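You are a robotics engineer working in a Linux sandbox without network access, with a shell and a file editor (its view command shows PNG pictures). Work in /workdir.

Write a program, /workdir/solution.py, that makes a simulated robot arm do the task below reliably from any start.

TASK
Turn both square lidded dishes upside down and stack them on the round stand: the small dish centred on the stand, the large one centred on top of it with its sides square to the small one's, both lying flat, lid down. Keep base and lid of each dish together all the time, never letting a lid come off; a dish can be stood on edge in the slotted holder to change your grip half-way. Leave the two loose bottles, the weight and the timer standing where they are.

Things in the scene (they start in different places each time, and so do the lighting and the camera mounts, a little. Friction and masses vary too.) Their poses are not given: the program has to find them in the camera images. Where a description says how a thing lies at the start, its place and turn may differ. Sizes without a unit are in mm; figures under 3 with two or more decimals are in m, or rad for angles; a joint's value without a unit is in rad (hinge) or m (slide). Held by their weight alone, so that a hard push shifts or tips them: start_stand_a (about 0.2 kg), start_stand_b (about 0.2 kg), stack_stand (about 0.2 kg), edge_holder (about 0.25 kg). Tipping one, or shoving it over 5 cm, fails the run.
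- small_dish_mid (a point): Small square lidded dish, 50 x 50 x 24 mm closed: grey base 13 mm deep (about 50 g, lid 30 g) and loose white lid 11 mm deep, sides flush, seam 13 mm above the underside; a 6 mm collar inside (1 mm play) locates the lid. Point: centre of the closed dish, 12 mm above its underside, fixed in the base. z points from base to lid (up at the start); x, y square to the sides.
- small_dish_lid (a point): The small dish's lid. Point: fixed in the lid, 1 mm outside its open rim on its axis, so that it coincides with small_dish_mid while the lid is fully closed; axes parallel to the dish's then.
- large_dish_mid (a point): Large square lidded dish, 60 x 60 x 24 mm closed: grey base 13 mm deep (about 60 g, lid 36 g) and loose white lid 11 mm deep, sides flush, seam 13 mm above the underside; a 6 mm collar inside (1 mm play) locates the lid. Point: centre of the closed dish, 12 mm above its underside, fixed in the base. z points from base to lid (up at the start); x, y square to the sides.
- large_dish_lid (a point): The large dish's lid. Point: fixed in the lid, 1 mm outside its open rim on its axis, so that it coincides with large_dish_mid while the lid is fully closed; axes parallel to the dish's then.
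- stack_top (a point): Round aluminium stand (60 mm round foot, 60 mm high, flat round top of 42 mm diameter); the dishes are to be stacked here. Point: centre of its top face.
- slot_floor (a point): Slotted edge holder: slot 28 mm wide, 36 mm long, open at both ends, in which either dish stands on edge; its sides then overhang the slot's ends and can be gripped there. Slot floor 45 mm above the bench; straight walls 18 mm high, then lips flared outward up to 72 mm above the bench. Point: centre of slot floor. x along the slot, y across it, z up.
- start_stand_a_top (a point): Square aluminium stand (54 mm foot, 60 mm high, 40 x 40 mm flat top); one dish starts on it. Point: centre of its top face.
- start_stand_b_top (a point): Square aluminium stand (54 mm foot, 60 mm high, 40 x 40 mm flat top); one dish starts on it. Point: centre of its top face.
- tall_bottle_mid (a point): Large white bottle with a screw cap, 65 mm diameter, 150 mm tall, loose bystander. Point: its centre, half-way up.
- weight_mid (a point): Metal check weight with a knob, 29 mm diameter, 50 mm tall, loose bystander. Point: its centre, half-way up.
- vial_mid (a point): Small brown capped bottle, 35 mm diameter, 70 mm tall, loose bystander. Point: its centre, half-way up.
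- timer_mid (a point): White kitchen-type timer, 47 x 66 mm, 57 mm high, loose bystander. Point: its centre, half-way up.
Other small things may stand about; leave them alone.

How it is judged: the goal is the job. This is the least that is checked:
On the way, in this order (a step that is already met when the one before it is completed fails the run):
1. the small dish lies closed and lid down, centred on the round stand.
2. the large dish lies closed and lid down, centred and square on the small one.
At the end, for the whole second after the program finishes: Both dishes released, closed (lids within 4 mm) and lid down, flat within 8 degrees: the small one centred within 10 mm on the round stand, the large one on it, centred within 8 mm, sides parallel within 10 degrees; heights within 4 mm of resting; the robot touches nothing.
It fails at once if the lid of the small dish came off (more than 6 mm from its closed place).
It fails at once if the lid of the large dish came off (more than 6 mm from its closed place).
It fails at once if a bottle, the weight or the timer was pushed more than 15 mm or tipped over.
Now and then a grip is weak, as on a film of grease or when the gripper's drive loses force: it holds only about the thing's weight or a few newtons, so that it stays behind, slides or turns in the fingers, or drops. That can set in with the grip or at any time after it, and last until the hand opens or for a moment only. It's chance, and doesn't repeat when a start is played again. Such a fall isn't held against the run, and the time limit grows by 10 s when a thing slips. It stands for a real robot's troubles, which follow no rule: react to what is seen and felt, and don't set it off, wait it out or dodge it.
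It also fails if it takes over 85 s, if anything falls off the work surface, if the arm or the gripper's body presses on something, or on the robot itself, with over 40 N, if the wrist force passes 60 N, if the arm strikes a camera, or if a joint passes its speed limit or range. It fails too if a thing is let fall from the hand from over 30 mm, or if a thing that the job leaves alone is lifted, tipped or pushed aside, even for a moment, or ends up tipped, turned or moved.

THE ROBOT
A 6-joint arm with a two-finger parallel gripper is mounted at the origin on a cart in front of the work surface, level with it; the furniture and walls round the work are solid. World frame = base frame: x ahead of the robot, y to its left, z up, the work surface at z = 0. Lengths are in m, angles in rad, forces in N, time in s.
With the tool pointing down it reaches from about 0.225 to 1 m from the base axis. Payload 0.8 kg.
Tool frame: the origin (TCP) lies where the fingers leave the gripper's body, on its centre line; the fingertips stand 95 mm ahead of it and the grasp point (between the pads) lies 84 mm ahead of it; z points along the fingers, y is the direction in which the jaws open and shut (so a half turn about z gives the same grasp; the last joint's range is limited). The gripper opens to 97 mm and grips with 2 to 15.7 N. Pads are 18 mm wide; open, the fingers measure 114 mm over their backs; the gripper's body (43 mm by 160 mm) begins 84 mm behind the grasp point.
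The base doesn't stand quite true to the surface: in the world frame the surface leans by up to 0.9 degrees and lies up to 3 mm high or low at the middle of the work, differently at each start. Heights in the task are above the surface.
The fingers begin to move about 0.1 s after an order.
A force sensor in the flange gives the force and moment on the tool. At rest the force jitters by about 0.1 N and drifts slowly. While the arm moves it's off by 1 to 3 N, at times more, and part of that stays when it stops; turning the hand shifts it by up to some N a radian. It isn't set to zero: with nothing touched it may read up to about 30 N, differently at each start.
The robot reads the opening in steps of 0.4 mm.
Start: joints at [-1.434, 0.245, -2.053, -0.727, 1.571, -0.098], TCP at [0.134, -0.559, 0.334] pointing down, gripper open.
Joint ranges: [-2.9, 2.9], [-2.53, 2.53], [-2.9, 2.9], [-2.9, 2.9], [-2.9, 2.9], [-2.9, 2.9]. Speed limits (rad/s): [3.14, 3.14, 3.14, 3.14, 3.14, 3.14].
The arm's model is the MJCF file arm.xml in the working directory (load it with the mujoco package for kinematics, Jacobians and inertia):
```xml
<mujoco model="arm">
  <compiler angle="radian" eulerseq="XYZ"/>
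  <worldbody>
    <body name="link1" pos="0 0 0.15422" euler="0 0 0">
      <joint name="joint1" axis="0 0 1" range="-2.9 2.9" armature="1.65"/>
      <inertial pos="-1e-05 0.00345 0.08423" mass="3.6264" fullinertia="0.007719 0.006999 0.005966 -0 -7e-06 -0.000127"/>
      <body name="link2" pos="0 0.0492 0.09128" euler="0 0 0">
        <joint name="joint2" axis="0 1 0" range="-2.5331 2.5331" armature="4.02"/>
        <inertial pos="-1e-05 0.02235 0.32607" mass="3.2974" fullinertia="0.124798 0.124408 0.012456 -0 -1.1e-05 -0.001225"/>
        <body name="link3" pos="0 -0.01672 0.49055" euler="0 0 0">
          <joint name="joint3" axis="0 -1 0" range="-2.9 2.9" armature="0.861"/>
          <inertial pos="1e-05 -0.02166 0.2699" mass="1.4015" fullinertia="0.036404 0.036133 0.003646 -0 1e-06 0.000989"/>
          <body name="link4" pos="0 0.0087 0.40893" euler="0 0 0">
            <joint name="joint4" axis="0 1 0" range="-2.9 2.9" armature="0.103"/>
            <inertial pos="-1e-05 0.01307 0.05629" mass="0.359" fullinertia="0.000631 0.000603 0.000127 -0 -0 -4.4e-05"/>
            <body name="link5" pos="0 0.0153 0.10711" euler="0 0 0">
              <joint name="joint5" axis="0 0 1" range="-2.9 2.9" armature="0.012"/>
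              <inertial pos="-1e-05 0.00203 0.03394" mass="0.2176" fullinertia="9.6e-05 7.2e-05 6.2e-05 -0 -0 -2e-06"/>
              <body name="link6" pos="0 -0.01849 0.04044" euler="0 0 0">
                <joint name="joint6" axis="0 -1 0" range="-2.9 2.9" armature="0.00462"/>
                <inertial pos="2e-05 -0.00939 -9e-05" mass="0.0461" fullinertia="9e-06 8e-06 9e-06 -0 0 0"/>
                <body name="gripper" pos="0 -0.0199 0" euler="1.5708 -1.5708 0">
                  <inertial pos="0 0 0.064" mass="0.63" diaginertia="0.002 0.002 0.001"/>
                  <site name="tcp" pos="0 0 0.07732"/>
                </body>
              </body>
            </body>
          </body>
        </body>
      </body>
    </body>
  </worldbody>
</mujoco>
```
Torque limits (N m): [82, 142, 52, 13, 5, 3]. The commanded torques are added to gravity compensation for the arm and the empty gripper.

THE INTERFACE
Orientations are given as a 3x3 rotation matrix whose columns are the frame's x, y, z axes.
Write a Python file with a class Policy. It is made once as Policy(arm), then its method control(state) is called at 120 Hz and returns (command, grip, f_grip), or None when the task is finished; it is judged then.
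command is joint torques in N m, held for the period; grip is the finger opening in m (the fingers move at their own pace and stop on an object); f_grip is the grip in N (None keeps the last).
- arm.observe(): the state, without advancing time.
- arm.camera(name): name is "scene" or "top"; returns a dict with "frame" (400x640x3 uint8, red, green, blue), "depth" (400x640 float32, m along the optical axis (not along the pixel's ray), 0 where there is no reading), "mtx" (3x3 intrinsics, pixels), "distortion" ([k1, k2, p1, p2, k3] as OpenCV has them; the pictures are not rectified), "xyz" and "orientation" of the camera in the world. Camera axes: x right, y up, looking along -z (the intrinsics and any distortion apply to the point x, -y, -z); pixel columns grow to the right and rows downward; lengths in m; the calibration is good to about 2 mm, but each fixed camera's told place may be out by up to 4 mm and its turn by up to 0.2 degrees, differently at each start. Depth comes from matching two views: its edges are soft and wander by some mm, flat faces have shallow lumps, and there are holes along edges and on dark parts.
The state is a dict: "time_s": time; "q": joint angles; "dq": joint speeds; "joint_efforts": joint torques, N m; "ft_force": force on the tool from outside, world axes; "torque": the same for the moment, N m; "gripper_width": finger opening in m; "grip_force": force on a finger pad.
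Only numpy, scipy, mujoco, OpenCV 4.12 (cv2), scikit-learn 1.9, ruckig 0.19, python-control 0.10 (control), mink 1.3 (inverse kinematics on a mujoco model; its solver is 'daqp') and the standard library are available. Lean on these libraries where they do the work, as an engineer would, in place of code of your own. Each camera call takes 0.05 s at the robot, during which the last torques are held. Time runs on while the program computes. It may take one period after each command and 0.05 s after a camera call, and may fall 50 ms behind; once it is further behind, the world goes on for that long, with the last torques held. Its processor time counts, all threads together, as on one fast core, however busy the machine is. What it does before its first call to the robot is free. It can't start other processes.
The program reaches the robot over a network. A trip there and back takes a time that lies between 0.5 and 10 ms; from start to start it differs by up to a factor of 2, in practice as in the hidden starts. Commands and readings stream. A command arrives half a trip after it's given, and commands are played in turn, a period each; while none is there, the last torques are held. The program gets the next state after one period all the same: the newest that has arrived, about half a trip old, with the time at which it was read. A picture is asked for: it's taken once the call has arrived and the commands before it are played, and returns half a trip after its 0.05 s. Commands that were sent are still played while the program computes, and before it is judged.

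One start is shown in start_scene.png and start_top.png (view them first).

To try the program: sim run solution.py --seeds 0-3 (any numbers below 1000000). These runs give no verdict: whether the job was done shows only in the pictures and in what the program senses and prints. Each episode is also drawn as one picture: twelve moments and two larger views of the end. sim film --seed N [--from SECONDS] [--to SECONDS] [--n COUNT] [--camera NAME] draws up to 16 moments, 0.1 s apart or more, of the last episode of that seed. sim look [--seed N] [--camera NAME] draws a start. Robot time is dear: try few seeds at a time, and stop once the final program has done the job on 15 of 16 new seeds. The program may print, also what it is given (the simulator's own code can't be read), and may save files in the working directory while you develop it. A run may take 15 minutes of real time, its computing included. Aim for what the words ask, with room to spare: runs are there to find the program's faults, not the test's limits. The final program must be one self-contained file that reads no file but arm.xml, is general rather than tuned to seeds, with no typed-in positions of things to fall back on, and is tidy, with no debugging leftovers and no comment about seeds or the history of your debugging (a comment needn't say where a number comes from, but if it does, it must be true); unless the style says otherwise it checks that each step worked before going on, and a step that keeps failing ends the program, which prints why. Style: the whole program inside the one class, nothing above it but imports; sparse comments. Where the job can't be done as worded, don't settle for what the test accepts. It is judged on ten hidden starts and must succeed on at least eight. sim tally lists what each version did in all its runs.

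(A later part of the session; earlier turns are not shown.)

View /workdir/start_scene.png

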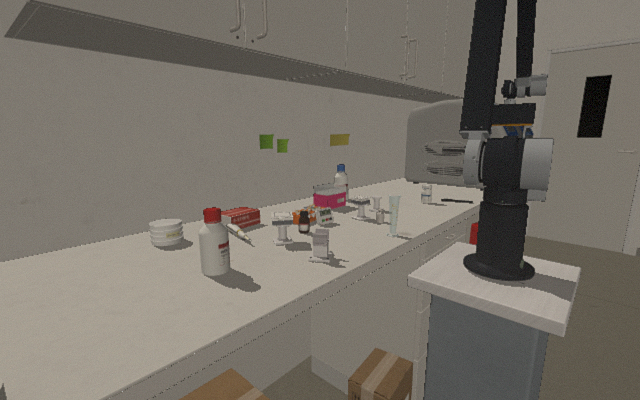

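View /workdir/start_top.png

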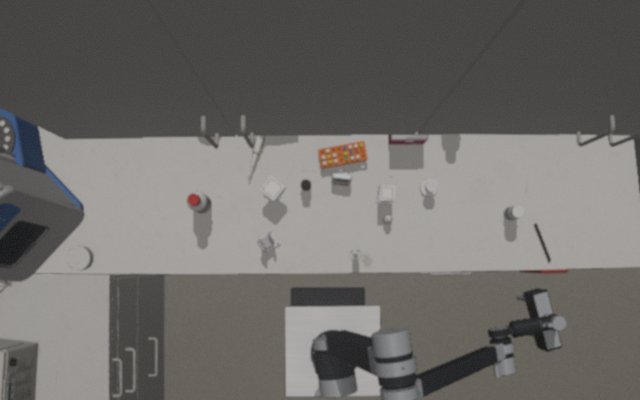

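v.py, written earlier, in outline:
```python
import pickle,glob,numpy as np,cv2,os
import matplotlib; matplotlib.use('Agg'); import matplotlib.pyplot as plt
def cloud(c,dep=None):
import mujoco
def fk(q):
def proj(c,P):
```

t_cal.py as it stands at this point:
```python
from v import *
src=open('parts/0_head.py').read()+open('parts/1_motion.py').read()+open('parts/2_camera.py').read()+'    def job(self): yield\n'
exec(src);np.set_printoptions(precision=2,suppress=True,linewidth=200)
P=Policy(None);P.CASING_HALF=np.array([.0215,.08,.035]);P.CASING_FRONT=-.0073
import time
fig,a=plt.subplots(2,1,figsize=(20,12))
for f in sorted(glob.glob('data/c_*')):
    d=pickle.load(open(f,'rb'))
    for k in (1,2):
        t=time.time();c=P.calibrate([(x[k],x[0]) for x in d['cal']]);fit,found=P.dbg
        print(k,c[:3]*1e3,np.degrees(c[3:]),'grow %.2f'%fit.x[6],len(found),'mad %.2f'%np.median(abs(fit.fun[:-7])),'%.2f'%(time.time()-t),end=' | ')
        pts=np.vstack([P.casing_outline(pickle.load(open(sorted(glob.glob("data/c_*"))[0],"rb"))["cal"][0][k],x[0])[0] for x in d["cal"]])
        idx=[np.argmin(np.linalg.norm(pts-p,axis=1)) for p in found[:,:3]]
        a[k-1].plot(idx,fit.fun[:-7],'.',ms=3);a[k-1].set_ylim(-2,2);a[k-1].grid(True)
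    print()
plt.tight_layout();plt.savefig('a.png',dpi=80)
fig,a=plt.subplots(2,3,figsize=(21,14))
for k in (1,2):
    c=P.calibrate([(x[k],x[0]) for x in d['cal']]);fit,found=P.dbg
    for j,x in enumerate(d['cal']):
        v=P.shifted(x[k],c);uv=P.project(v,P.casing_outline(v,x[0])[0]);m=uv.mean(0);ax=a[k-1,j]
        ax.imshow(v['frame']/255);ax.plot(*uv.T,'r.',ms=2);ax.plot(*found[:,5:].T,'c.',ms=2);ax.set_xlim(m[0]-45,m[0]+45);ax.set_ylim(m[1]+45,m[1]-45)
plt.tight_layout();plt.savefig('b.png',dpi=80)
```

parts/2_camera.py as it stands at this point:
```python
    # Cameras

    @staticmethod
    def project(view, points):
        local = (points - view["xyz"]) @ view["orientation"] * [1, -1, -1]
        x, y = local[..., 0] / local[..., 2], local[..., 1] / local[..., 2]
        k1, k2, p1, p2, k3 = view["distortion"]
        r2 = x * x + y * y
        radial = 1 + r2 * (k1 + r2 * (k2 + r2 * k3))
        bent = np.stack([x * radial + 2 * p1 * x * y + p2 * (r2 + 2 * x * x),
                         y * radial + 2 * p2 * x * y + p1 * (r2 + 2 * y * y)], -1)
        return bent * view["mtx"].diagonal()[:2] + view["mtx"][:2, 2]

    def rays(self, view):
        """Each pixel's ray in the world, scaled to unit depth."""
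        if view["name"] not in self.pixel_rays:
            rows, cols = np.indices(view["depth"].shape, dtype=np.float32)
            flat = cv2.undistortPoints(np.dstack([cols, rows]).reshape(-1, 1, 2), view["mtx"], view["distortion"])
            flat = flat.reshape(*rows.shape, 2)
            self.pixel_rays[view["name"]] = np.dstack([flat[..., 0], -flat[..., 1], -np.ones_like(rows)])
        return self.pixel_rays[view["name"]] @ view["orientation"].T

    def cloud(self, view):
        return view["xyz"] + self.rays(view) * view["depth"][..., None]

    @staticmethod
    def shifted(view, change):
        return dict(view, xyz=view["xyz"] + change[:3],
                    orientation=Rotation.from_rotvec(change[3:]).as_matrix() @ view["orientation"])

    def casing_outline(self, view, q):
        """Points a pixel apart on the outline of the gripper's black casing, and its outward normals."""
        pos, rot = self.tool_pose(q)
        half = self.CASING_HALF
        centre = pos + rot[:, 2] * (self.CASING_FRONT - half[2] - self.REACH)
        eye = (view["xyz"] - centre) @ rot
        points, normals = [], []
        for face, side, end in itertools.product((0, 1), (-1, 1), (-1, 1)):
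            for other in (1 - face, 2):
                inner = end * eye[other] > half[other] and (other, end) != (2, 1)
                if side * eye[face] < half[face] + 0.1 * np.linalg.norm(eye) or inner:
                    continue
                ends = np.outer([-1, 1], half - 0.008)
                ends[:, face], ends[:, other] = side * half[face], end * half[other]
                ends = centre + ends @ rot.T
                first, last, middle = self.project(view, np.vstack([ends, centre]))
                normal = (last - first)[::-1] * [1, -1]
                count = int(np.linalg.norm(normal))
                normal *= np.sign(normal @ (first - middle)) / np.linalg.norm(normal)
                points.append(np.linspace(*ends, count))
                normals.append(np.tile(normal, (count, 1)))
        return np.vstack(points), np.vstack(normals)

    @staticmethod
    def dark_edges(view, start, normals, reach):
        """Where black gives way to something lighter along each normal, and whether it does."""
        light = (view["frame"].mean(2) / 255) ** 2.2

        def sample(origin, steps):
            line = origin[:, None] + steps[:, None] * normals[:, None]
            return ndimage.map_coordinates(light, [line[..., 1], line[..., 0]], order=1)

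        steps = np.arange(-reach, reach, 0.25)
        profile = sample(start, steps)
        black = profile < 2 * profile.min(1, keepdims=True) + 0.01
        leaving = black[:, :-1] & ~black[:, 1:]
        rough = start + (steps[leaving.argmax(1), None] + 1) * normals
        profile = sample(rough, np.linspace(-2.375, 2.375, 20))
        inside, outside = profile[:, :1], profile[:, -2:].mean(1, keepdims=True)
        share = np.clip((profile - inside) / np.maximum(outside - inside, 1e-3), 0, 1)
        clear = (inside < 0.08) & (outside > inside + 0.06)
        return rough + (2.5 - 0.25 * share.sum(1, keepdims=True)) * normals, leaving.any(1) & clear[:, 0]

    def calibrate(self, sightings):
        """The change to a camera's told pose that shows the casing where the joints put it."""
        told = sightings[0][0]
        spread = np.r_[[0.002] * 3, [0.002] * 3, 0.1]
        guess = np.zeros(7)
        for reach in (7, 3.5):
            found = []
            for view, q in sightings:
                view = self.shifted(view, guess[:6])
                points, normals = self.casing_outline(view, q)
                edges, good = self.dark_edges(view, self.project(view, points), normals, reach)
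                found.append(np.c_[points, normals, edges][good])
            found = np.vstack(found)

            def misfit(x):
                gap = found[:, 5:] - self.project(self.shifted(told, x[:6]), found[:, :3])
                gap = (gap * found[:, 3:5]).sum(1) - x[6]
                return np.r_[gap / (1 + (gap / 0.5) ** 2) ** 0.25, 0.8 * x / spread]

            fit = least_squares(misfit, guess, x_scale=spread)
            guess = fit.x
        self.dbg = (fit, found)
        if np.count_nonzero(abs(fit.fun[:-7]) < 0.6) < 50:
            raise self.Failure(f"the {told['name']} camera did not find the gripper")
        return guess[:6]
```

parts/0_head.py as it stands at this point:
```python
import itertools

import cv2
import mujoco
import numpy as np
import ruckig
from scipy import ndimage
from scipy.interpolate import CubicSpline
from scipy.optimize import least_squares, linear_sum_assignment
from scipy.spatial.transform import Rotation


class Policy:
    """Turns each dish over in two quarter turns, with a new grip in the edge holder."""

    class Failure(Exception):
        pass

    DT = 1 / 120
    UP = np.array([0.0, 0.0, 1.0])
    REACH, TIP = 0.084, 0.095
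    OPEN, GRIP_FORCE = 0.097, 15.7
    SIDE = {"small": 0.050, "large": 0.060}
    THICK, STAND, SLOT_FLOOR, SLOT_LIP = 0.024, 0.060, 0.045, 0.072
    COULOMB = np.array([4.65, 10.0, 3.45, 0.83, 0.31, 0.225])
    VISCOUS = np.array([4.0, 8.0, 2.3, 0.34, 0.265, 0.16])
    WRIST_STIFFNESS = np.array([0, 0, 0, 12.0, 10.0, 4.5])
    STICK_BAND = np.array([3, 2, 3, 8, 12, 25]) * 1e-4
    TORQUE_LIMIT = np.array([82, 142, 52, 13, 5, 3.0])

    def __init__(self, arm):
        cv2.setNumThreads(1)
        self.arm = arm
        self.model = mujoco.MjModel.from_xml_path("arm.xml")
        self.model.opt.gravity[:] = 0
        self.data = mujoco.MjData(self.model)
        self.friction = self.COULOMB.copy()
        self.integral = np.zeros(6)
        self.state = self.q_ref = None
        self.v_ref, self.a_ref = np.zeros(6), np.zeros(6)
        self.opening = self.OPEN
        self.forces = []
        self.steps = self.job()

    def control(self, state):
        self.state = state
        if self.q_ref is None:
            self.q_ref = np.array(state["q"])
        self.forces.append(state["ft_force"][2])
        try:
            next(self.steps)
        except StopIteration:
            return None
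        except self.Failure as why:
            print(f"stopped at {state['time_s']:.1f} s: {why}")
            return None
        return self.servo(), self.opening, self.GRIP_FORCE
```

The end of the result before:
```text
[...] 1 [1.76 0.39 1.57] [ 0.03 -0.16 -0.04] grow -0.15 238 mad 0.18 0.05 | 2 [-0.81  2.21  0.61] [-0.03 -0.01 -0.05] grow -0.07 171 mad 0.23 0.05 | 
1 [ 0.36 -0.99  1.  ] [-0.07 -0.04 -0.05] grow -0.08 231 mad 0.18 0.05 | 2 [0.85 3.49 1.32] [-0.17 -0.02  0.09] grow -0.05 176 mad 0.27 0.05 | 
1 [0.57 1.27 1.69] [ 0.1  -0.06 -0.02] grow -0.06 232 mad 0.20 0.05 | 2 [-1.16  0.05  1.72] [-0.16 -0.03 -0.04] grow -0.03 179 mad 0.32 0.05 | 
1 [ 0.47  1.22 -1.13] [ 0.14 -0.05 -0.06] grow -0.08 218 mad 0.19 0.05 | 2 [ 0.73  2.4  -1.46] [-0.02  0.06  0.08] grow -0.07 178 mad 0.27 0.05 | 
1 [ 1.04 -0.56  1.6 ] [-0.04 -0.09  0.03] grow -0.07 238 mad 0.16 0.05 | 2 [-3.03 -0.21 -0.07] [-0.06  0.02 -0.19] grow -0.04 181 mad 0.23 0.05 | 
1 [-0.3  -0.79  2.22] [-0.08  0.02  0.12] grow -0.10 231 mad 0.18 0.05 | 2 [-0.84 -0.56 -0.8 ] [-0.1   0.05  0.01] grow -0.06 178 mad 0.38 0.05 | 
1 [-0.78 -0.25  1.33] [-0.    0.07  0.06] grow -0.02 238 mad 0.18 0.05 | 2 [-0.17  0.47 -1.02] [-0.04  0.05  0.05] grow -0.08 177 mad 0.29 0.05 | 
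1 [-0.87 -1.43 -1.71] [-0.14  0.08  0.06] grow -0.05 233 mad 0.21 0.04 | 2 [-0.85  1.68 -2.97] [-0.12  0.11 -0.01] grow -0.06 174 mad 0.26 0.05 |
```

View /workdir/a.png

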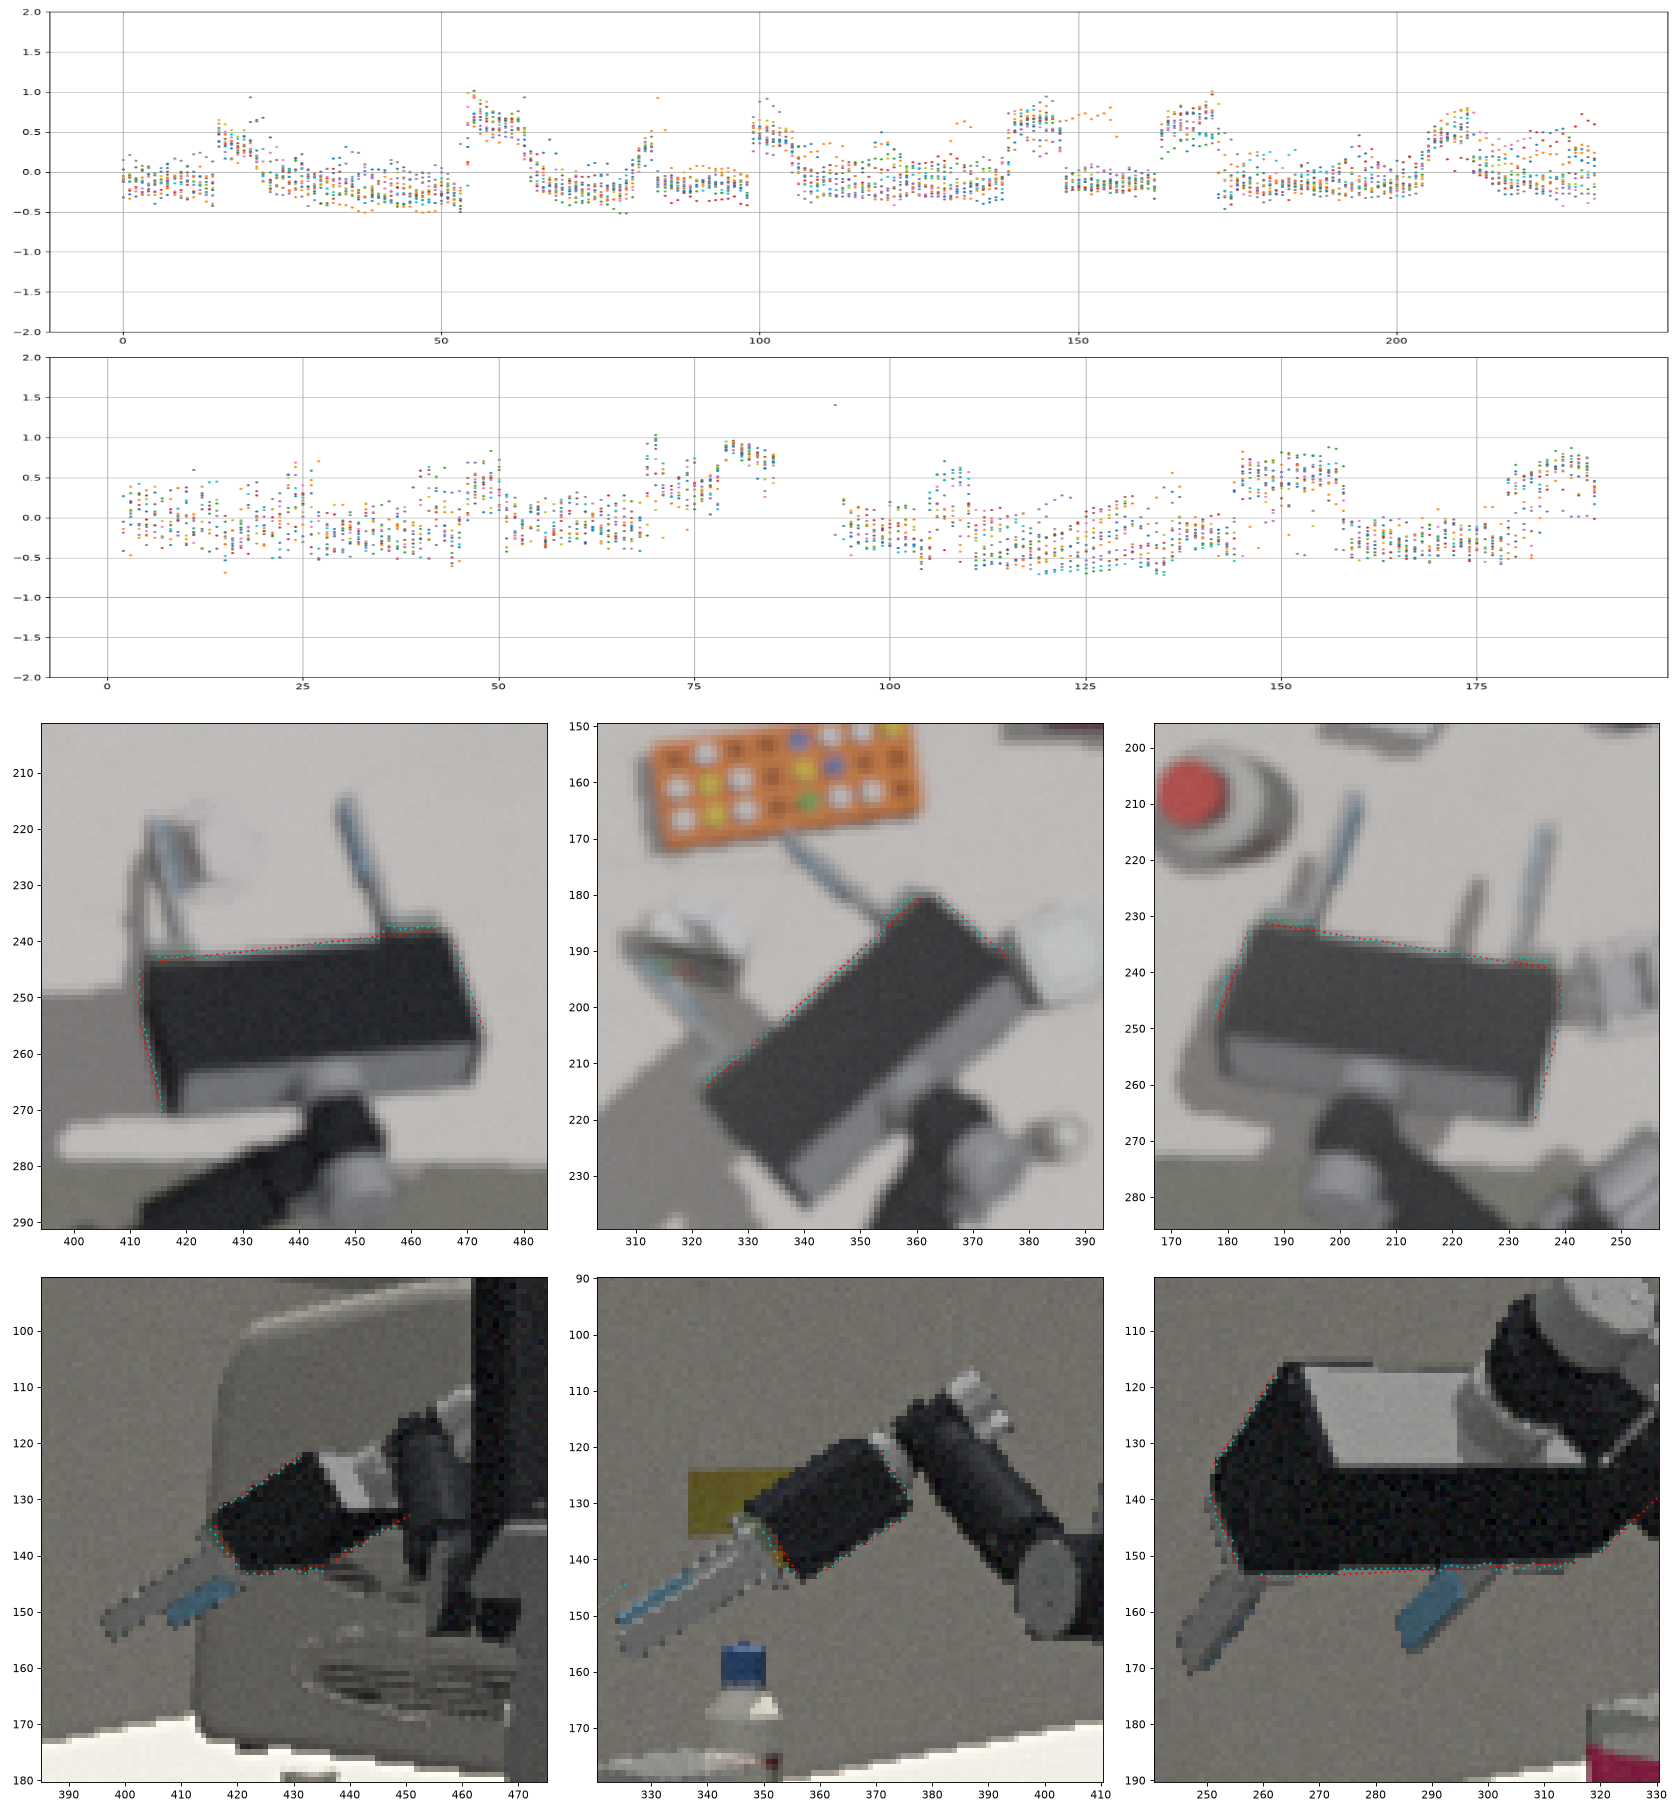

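```bash
cd /workdir; python - <<'E'
s=open('parts/2_camera.py').read()
old=s[s.index("                inner = end"):s.index("                ends = centre + ends")]
new='''                crease = end * eye[other] > half[other]
                if side * eye[face] < half[face] or (crease and other != 2):
                    continue
                # The finger carriages blur the ends of the front edge; the grey back has a black rim.
                ends = np.outer([-1, 1], np.minimum(half - 0.006, 0.04 if (other, end) == (2, 1) else 1))
                ends[:, face], ends[:, other] = side * half[face], end * half[other]
                ends[:, face] -= side * 0.002 * (crease and end < 0)
'''
s=s.replace(old,new)
s=s.replace("first, last, middle = self.project(view, np.vstack([ends, centre]))","first, last, middle = self.project(view, np.vstack([ends, ends.mean(0) - 0.01 * end * rot[:, other]]))")
open('parts/2_camera.py','w').write(s)
E
python t_cal.py; python -c "
import cv2,numpy as np
a=cv2.imread('a.png');b=cv2.imread('b.png');cv2.imwrite('a.png',cv2.resize(np.vstack([cv2.resize(a,(b.shape[1],700)),b]),None,fx=.75,fy=.75))"
```

View /workdir/a.png

```text
1 [-0.73 -1.05  4.6 ] [-0.14  0.01 -0.01] grow -0.12 365 mad 0.13 0.06 | 2 [0.8  2.93 1.64] [-0.11 -0.04  0.01] grow -0.00 253 mad 0.25 0.05 | 
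1 [-0.31 -0.94  2.72] [-0.08 -0.    0.14] grow -0.09 363 mad 0.13 0.05 | 2 [0.73 1.96 0.  ] [ 0.04  0.03 -0.02] grow 0.02 238 mad 0.26 0.05 | 
1 [ 0.41 -1.53  0.53] [-0.09 -0.06 -0.13] grow -0.14 372 mad 0.12 0.05 | 2 [-0.68  0.78 -1.09] [-0.13  0.02 -0.09] grow 0.04 254 mad 0.26 0.05 | 
1 [-0.88 -1.68  3.6 ] [-0.13  0.04 -0.07] grow -0.06 363 mad 0.15 0.05 | 2 [-0.78  1.07  0.63] [ 0.01 -0.01 -0.1 ] grow 0.03 261 mad 0.24 0.05 | 
1 [2.18 0.82 0.49] [ 0.02 -0.17 -0.01] grow -0.10 364 mad 0.14 0.05 | 2 [-0.09  2.28  0.39] [-0.01 -0.01 -0.04] grow 0.02 247 mad 0.24 0.05 | 
1 [ 0.46 -0.8   0.39] [-0.08 -0.05 -0.05] grow -0.10 354 mad 0.08 0.05 | 2 [1.47 4.04 0.77] [-0.17 -0.03  0.09] grow 0.02 256 mad 0.22 0.05 | 
1 [0.36 1.13 1.13] [ 0.1  -0.07 -0.01] grow -0.13 366 mad 0.09 0.05 | 2 [-0.27  0.48  1.65] [-0.15 -0.01 -0.04] grow 0.03 249 mad 0.26 0.05 | 
1 [ 0.5   0.98 -1.86] [ 0.15 -0.05 -0.07] grow -0.13 357 mad 0.14 0.05 | 2 [ 1.41  3.31 -1.94] [-0.02  0.07  0.06] grow 0.02 259 mad 0.23 0.05 | 
1 [ 1.25 -0.26  0.85] [-0.05 -0.1   0.05] grow -0.05 372 mad 0.11 0.05 | 2 [-2.33  0.46 -0.62] [-0.06  0.   -0.2 ] grow 0.04 263 mad 0.25 0.05 | 
1 [-0.18 -0.72  1.55] [-0.08  0.    0.08] grow -0.09 360 mad 0.11 0.07 | 2 [-0.04  0.48 -1.99] [-0.14  0.07  0.01] grow 0.01 253 mad 0.26 0.05 | 
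1 [-0.71 -0.22  0.64] [-0.    0.05  0.07] grow 0.00 370 mad 0.10 0.05 | 2 [ 0.84  1.14 -1.73] [-0.05  0.06  0.04] grow 0.03 260 mad 0.22 0.06 | 
1 [-0.74 -1.14 -2.36] [-0.14  0.07  0.02] grow -0.07 352 mad 0.12 0.05 | 2 [-0.22  2.77 -3.83] [-0.15  0.13 -0.03] grow 0.02 242 mad 0.24 0.05 |
```

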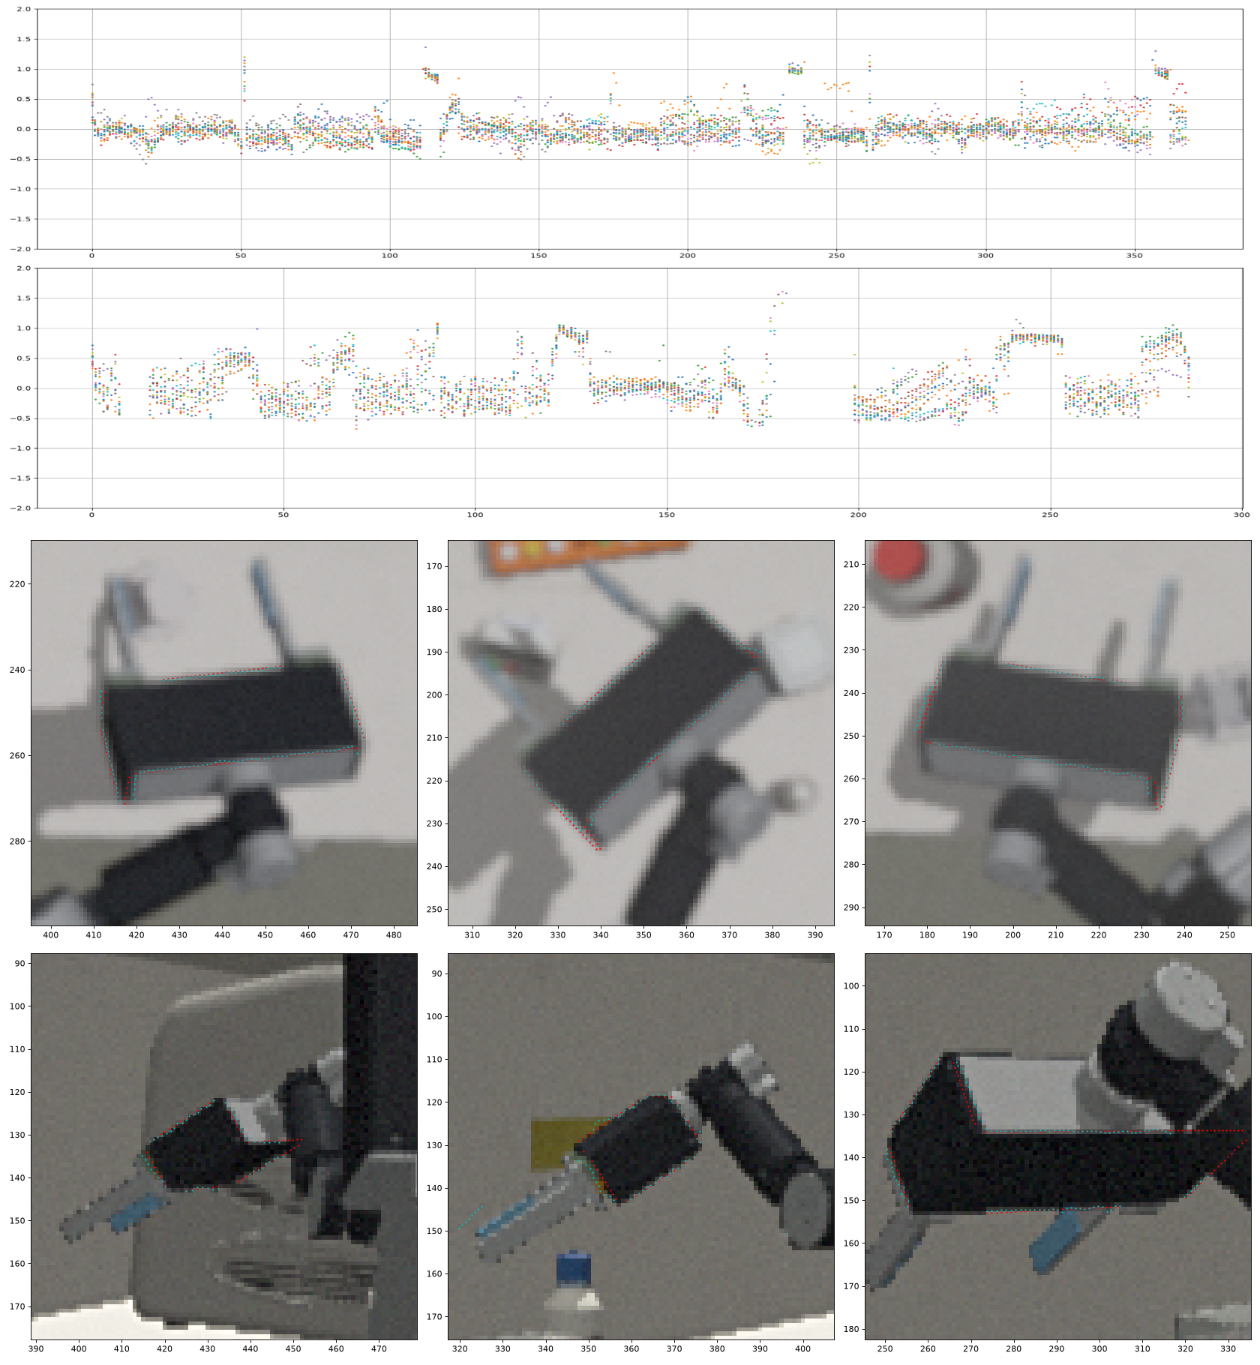

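```bash
cd /workdir; python - <<'E'
s=open('parts/2_camera.py').read()
s=s.replace("if side * eye[face] < half[face] or (crease and other != 2):","if side * eye[face] < half[face] or (face == 1 if other == 2 else crease):")
s=s.replace("        self.dbg = (fit, found)\n","")
open('parts/2_camera.py','w').write(s)
s=open('parts/0_head.py').read()
s=s.replace("    COULOMB =","    CASING_HALF, CASING_FRONT = np.array([0.0215, 0.080, 0.035]), -0.0073\n    COULOMB =")
s=s.replace("        self.forces = []\n","        self.forces = []\n        self.pixel_rays = {}\n")
open('parts/0_head.py','w').write(s)
E
cat > parts/3_fit.py <<'E'
    # Finding things by drawing their shapes and comparing with the pictures

    @staticmethod
    def block(length, width, low, high, y_low=0.0, y_high=0.0):
        """A prism as its lower and upper rings of corners."""
        ring = np.array([[1, 1], [-1, 1], [-1, -1], [1, -1]]) * [length / 2, width / 2]
        return np.array([np.c_[ring + [0, y], [z] * 4] for y, z in ((y_low, low), (y_high, high))])

    @staticmethod
    def drum(diameter, low, high):
        angle = np.arange(12) * np.pi / 6
        ring = 0.51 * diameter * np.c_[np.cos(angle), np.sin(angle)]
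        return np.array([np.c_[ring, [z] * 12] for z in (low, high)])

    def shape(self, kind):
        """Prisms from the bench upwards."""
        if kind == "round":
            return [self.drum(0.060, 0, 0.006), self.drum(0.022, 0.006, 0.055), self.drum(0.042, 0.055, self.STAND)]
        if kind == "holder":
            walls = [self.block(0.036, 0.003, self.SLOT_FLOOR, 0.063, y, y) for y in (-0.0155, 0.0155)]
            lips = [self.block(0.036, 0.003, 0.063, self.SLOT_LIP, s * 0.0155, s * self.LIP) for s in (-1, 1)]
            return [self.block(*self.FOOT, 0, 0.006), self.block(0.036, 0.034, 0.006, self.SLOT_FLOOR)] + walls + lips
        side = self.SIDE[kind]
        return [self.block(0.054, 0.054, 0, 0.006), self.block(side, side, self.STAND, self.STAND + self.THICK)]

    def bench_height(self, pos):
        return pos[..., :2] @ self.plane[:2] + self.plane[2]

    def on_bench(self, xy, height=0.0):
        return np.r_[xy[:2], self.bench_height(xy) + height]

    def fit_plane(self, points, zone):
        points = points[zone & (abs(points[..., 2]) < 0.03)][::3]
        design = np.c_[points[:, :2], np.ones(len(points))]
        keep = np.ones(len(points), bool)
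        for _ in range(5):
            plane = np.linalg.lstsq(design[keep], points[keep, 2], rcond=None)[0]
            gap = abs(points[:, 2] - design @ plane)
            keep = gap < 3.5 * np.median(gap)
        return plane

    def height_map(self, view):
        """Heights above the bench as this camera sees it, with the holes filled."""
        points = self.cloud(view)
        nearest = ndimage.distance_transform_edt(np.isnan(view["depth"]), return_distances=False, return_indices=True)
        floor = view["xyz"] - self.rays(view) * view["xyz"][2] / self.rays(view)[..., 2:]
        zone = (floor[..., 0] > 0.2) & (np.linalg.norm(floor[..., :2], axis=2) < 0.85)
        plane = self.fit_plane(points, zone & (floor[..., 0] > 0.3))
        heights = (points[..., 2] - points[..., :2] @ plane[:2] - plane[2])[tuple(nearest)]
        return heights, zone

    def draw(self, view, corner, size, solids, light=None):
        """The share of each face in each pixel of a window, and the faces' heights. Face 0 is the bench."""
        zoom = 5
        canvas = np.zeros((size * zoom, size * zoom), np.uint8)
        levels = [0.0]

        def pixels(points):
            return np.int32(((self.project(view, points) - corner + 0.5) * zoom - 0.5) * 16)

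        def shade(face, casters, z):
            levels.append(levels[face])
            shadow = np.zeros_like(canvas)
            for corners in casters:
                corners = corners.reshape(-1, 3)
                fallen = corners + (corners[:, 2:] - z) * [*light, -1]
                cv2.fillConvexPoly(shadow, cv2.convexHull(pixels(fallen)), 1, shift=4)
            canvas[(canvas == face) & (shadow > 0)] = len(levels) - 1

        floor = self.bench_height(solids[0][0, 0])
        if light is not None:
            shade(0, solids, floor)
        for index, solid in enumerate(solids):
            low, high = pixels(solid)
            middle = solid[..., 2].mean() - floor
            faces = [(np.array([low[i - 1], low[i], high[i], high[i - 1]]), middle) for i in range(len(low))]
            for polygon, level in faces + [(high, solid[1, :, 2].mean() - floor)]:
                levels.append(level)
                if cv2.contourArea(polygon, oriented=True) < 0:
                    cv2.fillConvexPoly(canvas, polygon, len(levels) - 1, shift=4)
            if light is not None and index < 2:
                shade(len(levels) - 1, solids[index + 1:], solid[1, 0, 2])
        cell = np.arange(size * zoom) // zoom
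        counts = np.bincount(((cell[:, None] * size + cell) * len(levels) + canvas).ravel(),
                             minlength=size * size * len(levels))
        return counts.reshape(size, size, -1).astype(np.float32) / zoom ** 2, np.array(levels)

    def placed(self, solids, pose):
        turn = Rotation.from_rotvec([0, 0, pose[2]]).as_matrix()
        return [solid @ turn.T + self.on_bench(pose) for solid in solids]

    def window(self, view, pose, size=40):
        corner = np.round(self.project(view, self.on_bench(pose, 0.05)) - size / 2).astype(int)
        corner = np.clip(corner, 0, np.array(view["depth"].shape[::-1]) - size)
        return corner, size, np.s_[corner[1]:corner[1] + size, corner[0]:corner[0] + size]

    @staticmethod
    def descend(misfit, start, steps, rounds):
        """Least squares with coarse differences, since a drawing changes in small jumps."""
        def slope(x):
            here = misfit(x)
            return np.array([(misfit(x + change) - here) / change.sum() for change in np.diag(steps)]).T

        fit = least_squares(misfit, start, slope, x_scale=steps, max_nfev=rounds, ftol=2e-3)
        return fit.x, np.sqrt(np.mean(fit.fun ** 2))

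    def depth_misfit(self, view, heights, solids, pose, radius):
        corner, size, crop = self.window(view, pose)
        near = np.hypot(*(np.indices((size, size)) - size / 2)) < radius
        seen = heights[crop][near]

        def misfit(x):
            share, levels = self.draw(view, corner, size, self.placed(solids, x))
            drawn = np.float32(share @ levels)
            drawn += self.FAT * (cv2.dilate(drawn, np.ones((3, 3))) - drawn)
            gap = seen - cv2.GaussianBlur(drawn, None, self.DEPTH_BLUR)[near]
            gap = (gap - np.clip(np.median(gap), -0.006, 0.006)) / 0.005
            return gap / (1 + gap ** 2 / 4) ** 0.25
        return misfit

    def colour_misfit(self, view, solids, pose):
        corner, size, crop = self.window(view, pose)
        covered = np.uint8(self.draw(view, corner, size, self.placed(solids, pose))[0][..., 0] < 0.9)
        near = cv2.dilate(covered, np.ones((7, 7))) > 0
        seen = (view["frame"][crop][near] / 255) ** 2.2
        seen /= np.percentile(seen, 80) * 0.03

        def misfit(x):
            share = self.draw(view, corner, size, self.placed(solids, x), x[3:])[0]
            share = cv2.GaussianBlur(share, None, self.BLUR)[near].astype(float)
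            gap = seen - seen.mean(0)
            gap -= share @ np.linalg.solve(share.T @ share + 0.02 * np.eye(share.shape[1]), share.T @ gap)
            self.dbg = (near, seen, seen - gap)
            return (gap / (1 + gap ** 2) ** 0.25).ravel()
        return misfit

E
cat > lib.py <<'E'
from v import *
import time
np.set_printoptions(precision=2,suppress=True,linewidth=200)
def make(n=99):
    ps=sorted(glob.glob('parts/*.py'))[:n]
    src=''.join(open(p).read() for p in ps)
    if 'def job' not in src: src+='    def job(self): yield\n'
    g={};exec(src,g);return g['Policy'](None)
CS=sorted(glob.glob('data/c_*'))
def load(P,f):
    d=pickle.load(open(f,'rb'))
    V={}
    for k,n in((1,'top'),(2,'scene')):
        c=P.calibrate([(x[k],x[0]) for x in d['cal']]);V[n]=P.shifted(d[n],c)
    return d,V
E
cat > t1.py <<'E'
from lib import *
from scipy import ndimage
P=make(4);P.FAT=.5;P.DEPTH_BLUR=1.6;P.BLUR=1.1;P.LIP=.0205;P.FOOT=(.052,.058)
fig,a=plt.subplots(6,2,figsize=(22,18));a=a.ravel()
for ax,f in zip(a,CS):
    d,V=load(P,f);pts=P.cloud(V['scene']);P.plane=P.fit_plane(pts,(pts[...,0]>.3)&(pts[...,0]<.7)&(abs(pts[...,1])<.6))
    pt=P.cloud(V['top']);print(P.plane*1e3,P.fit_plane(pt,(pt[...,0]>.3)&(pt[...,0]<.7)&(abs(pt[...,1])<.6))*1e3)
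    h,zone=P.height_map(V['top'])
    ax.imshow(np.where(zone,h,np.nan),vmin=-.01,vmax=.1,cmap='turbo');ax.set_xlim(120,540);ax.set_ylim(280,130)
plt.tight_layout();plt.savefig('a.png',dpi=85)
E
python t1.py
```

View /workdir/a.png

```text
[15.84  2.8  -6.32] [8.07 2.64 4.46]
[10.74 -7.5  -4.58] [10.57 -7.27 -5.04]
[ 8.6  -5.33 -5.  ] [ 2.35 -6.66 -0.36]
[ 7.8   7.51 -4.61] [5.79 6.87 0.41]
[ 3.47 -4.51 -7.25] [ 4.7  -5.91 -9.55]
[ 5.28 11.74 -4.94] [  3.07  11.52 -12.19]
[ 0.78 -7.38  2.35] [ 0.5  -7.76  5.16]
[ 8.44 -8.82 -3.29] [13.   -9.77 -3.93]
[ 1.22 12.5  -0.47] [ 6.71 11.37  2.34]
[-10.73   5.16   4.89] [-14.81   7.48   8.2 ]
[-9.08  1.9   5.28] [-5.95  3.49 -2.81]
[-13.3   -3.44   8.44] [-12.4   -7.24   6.86]
```

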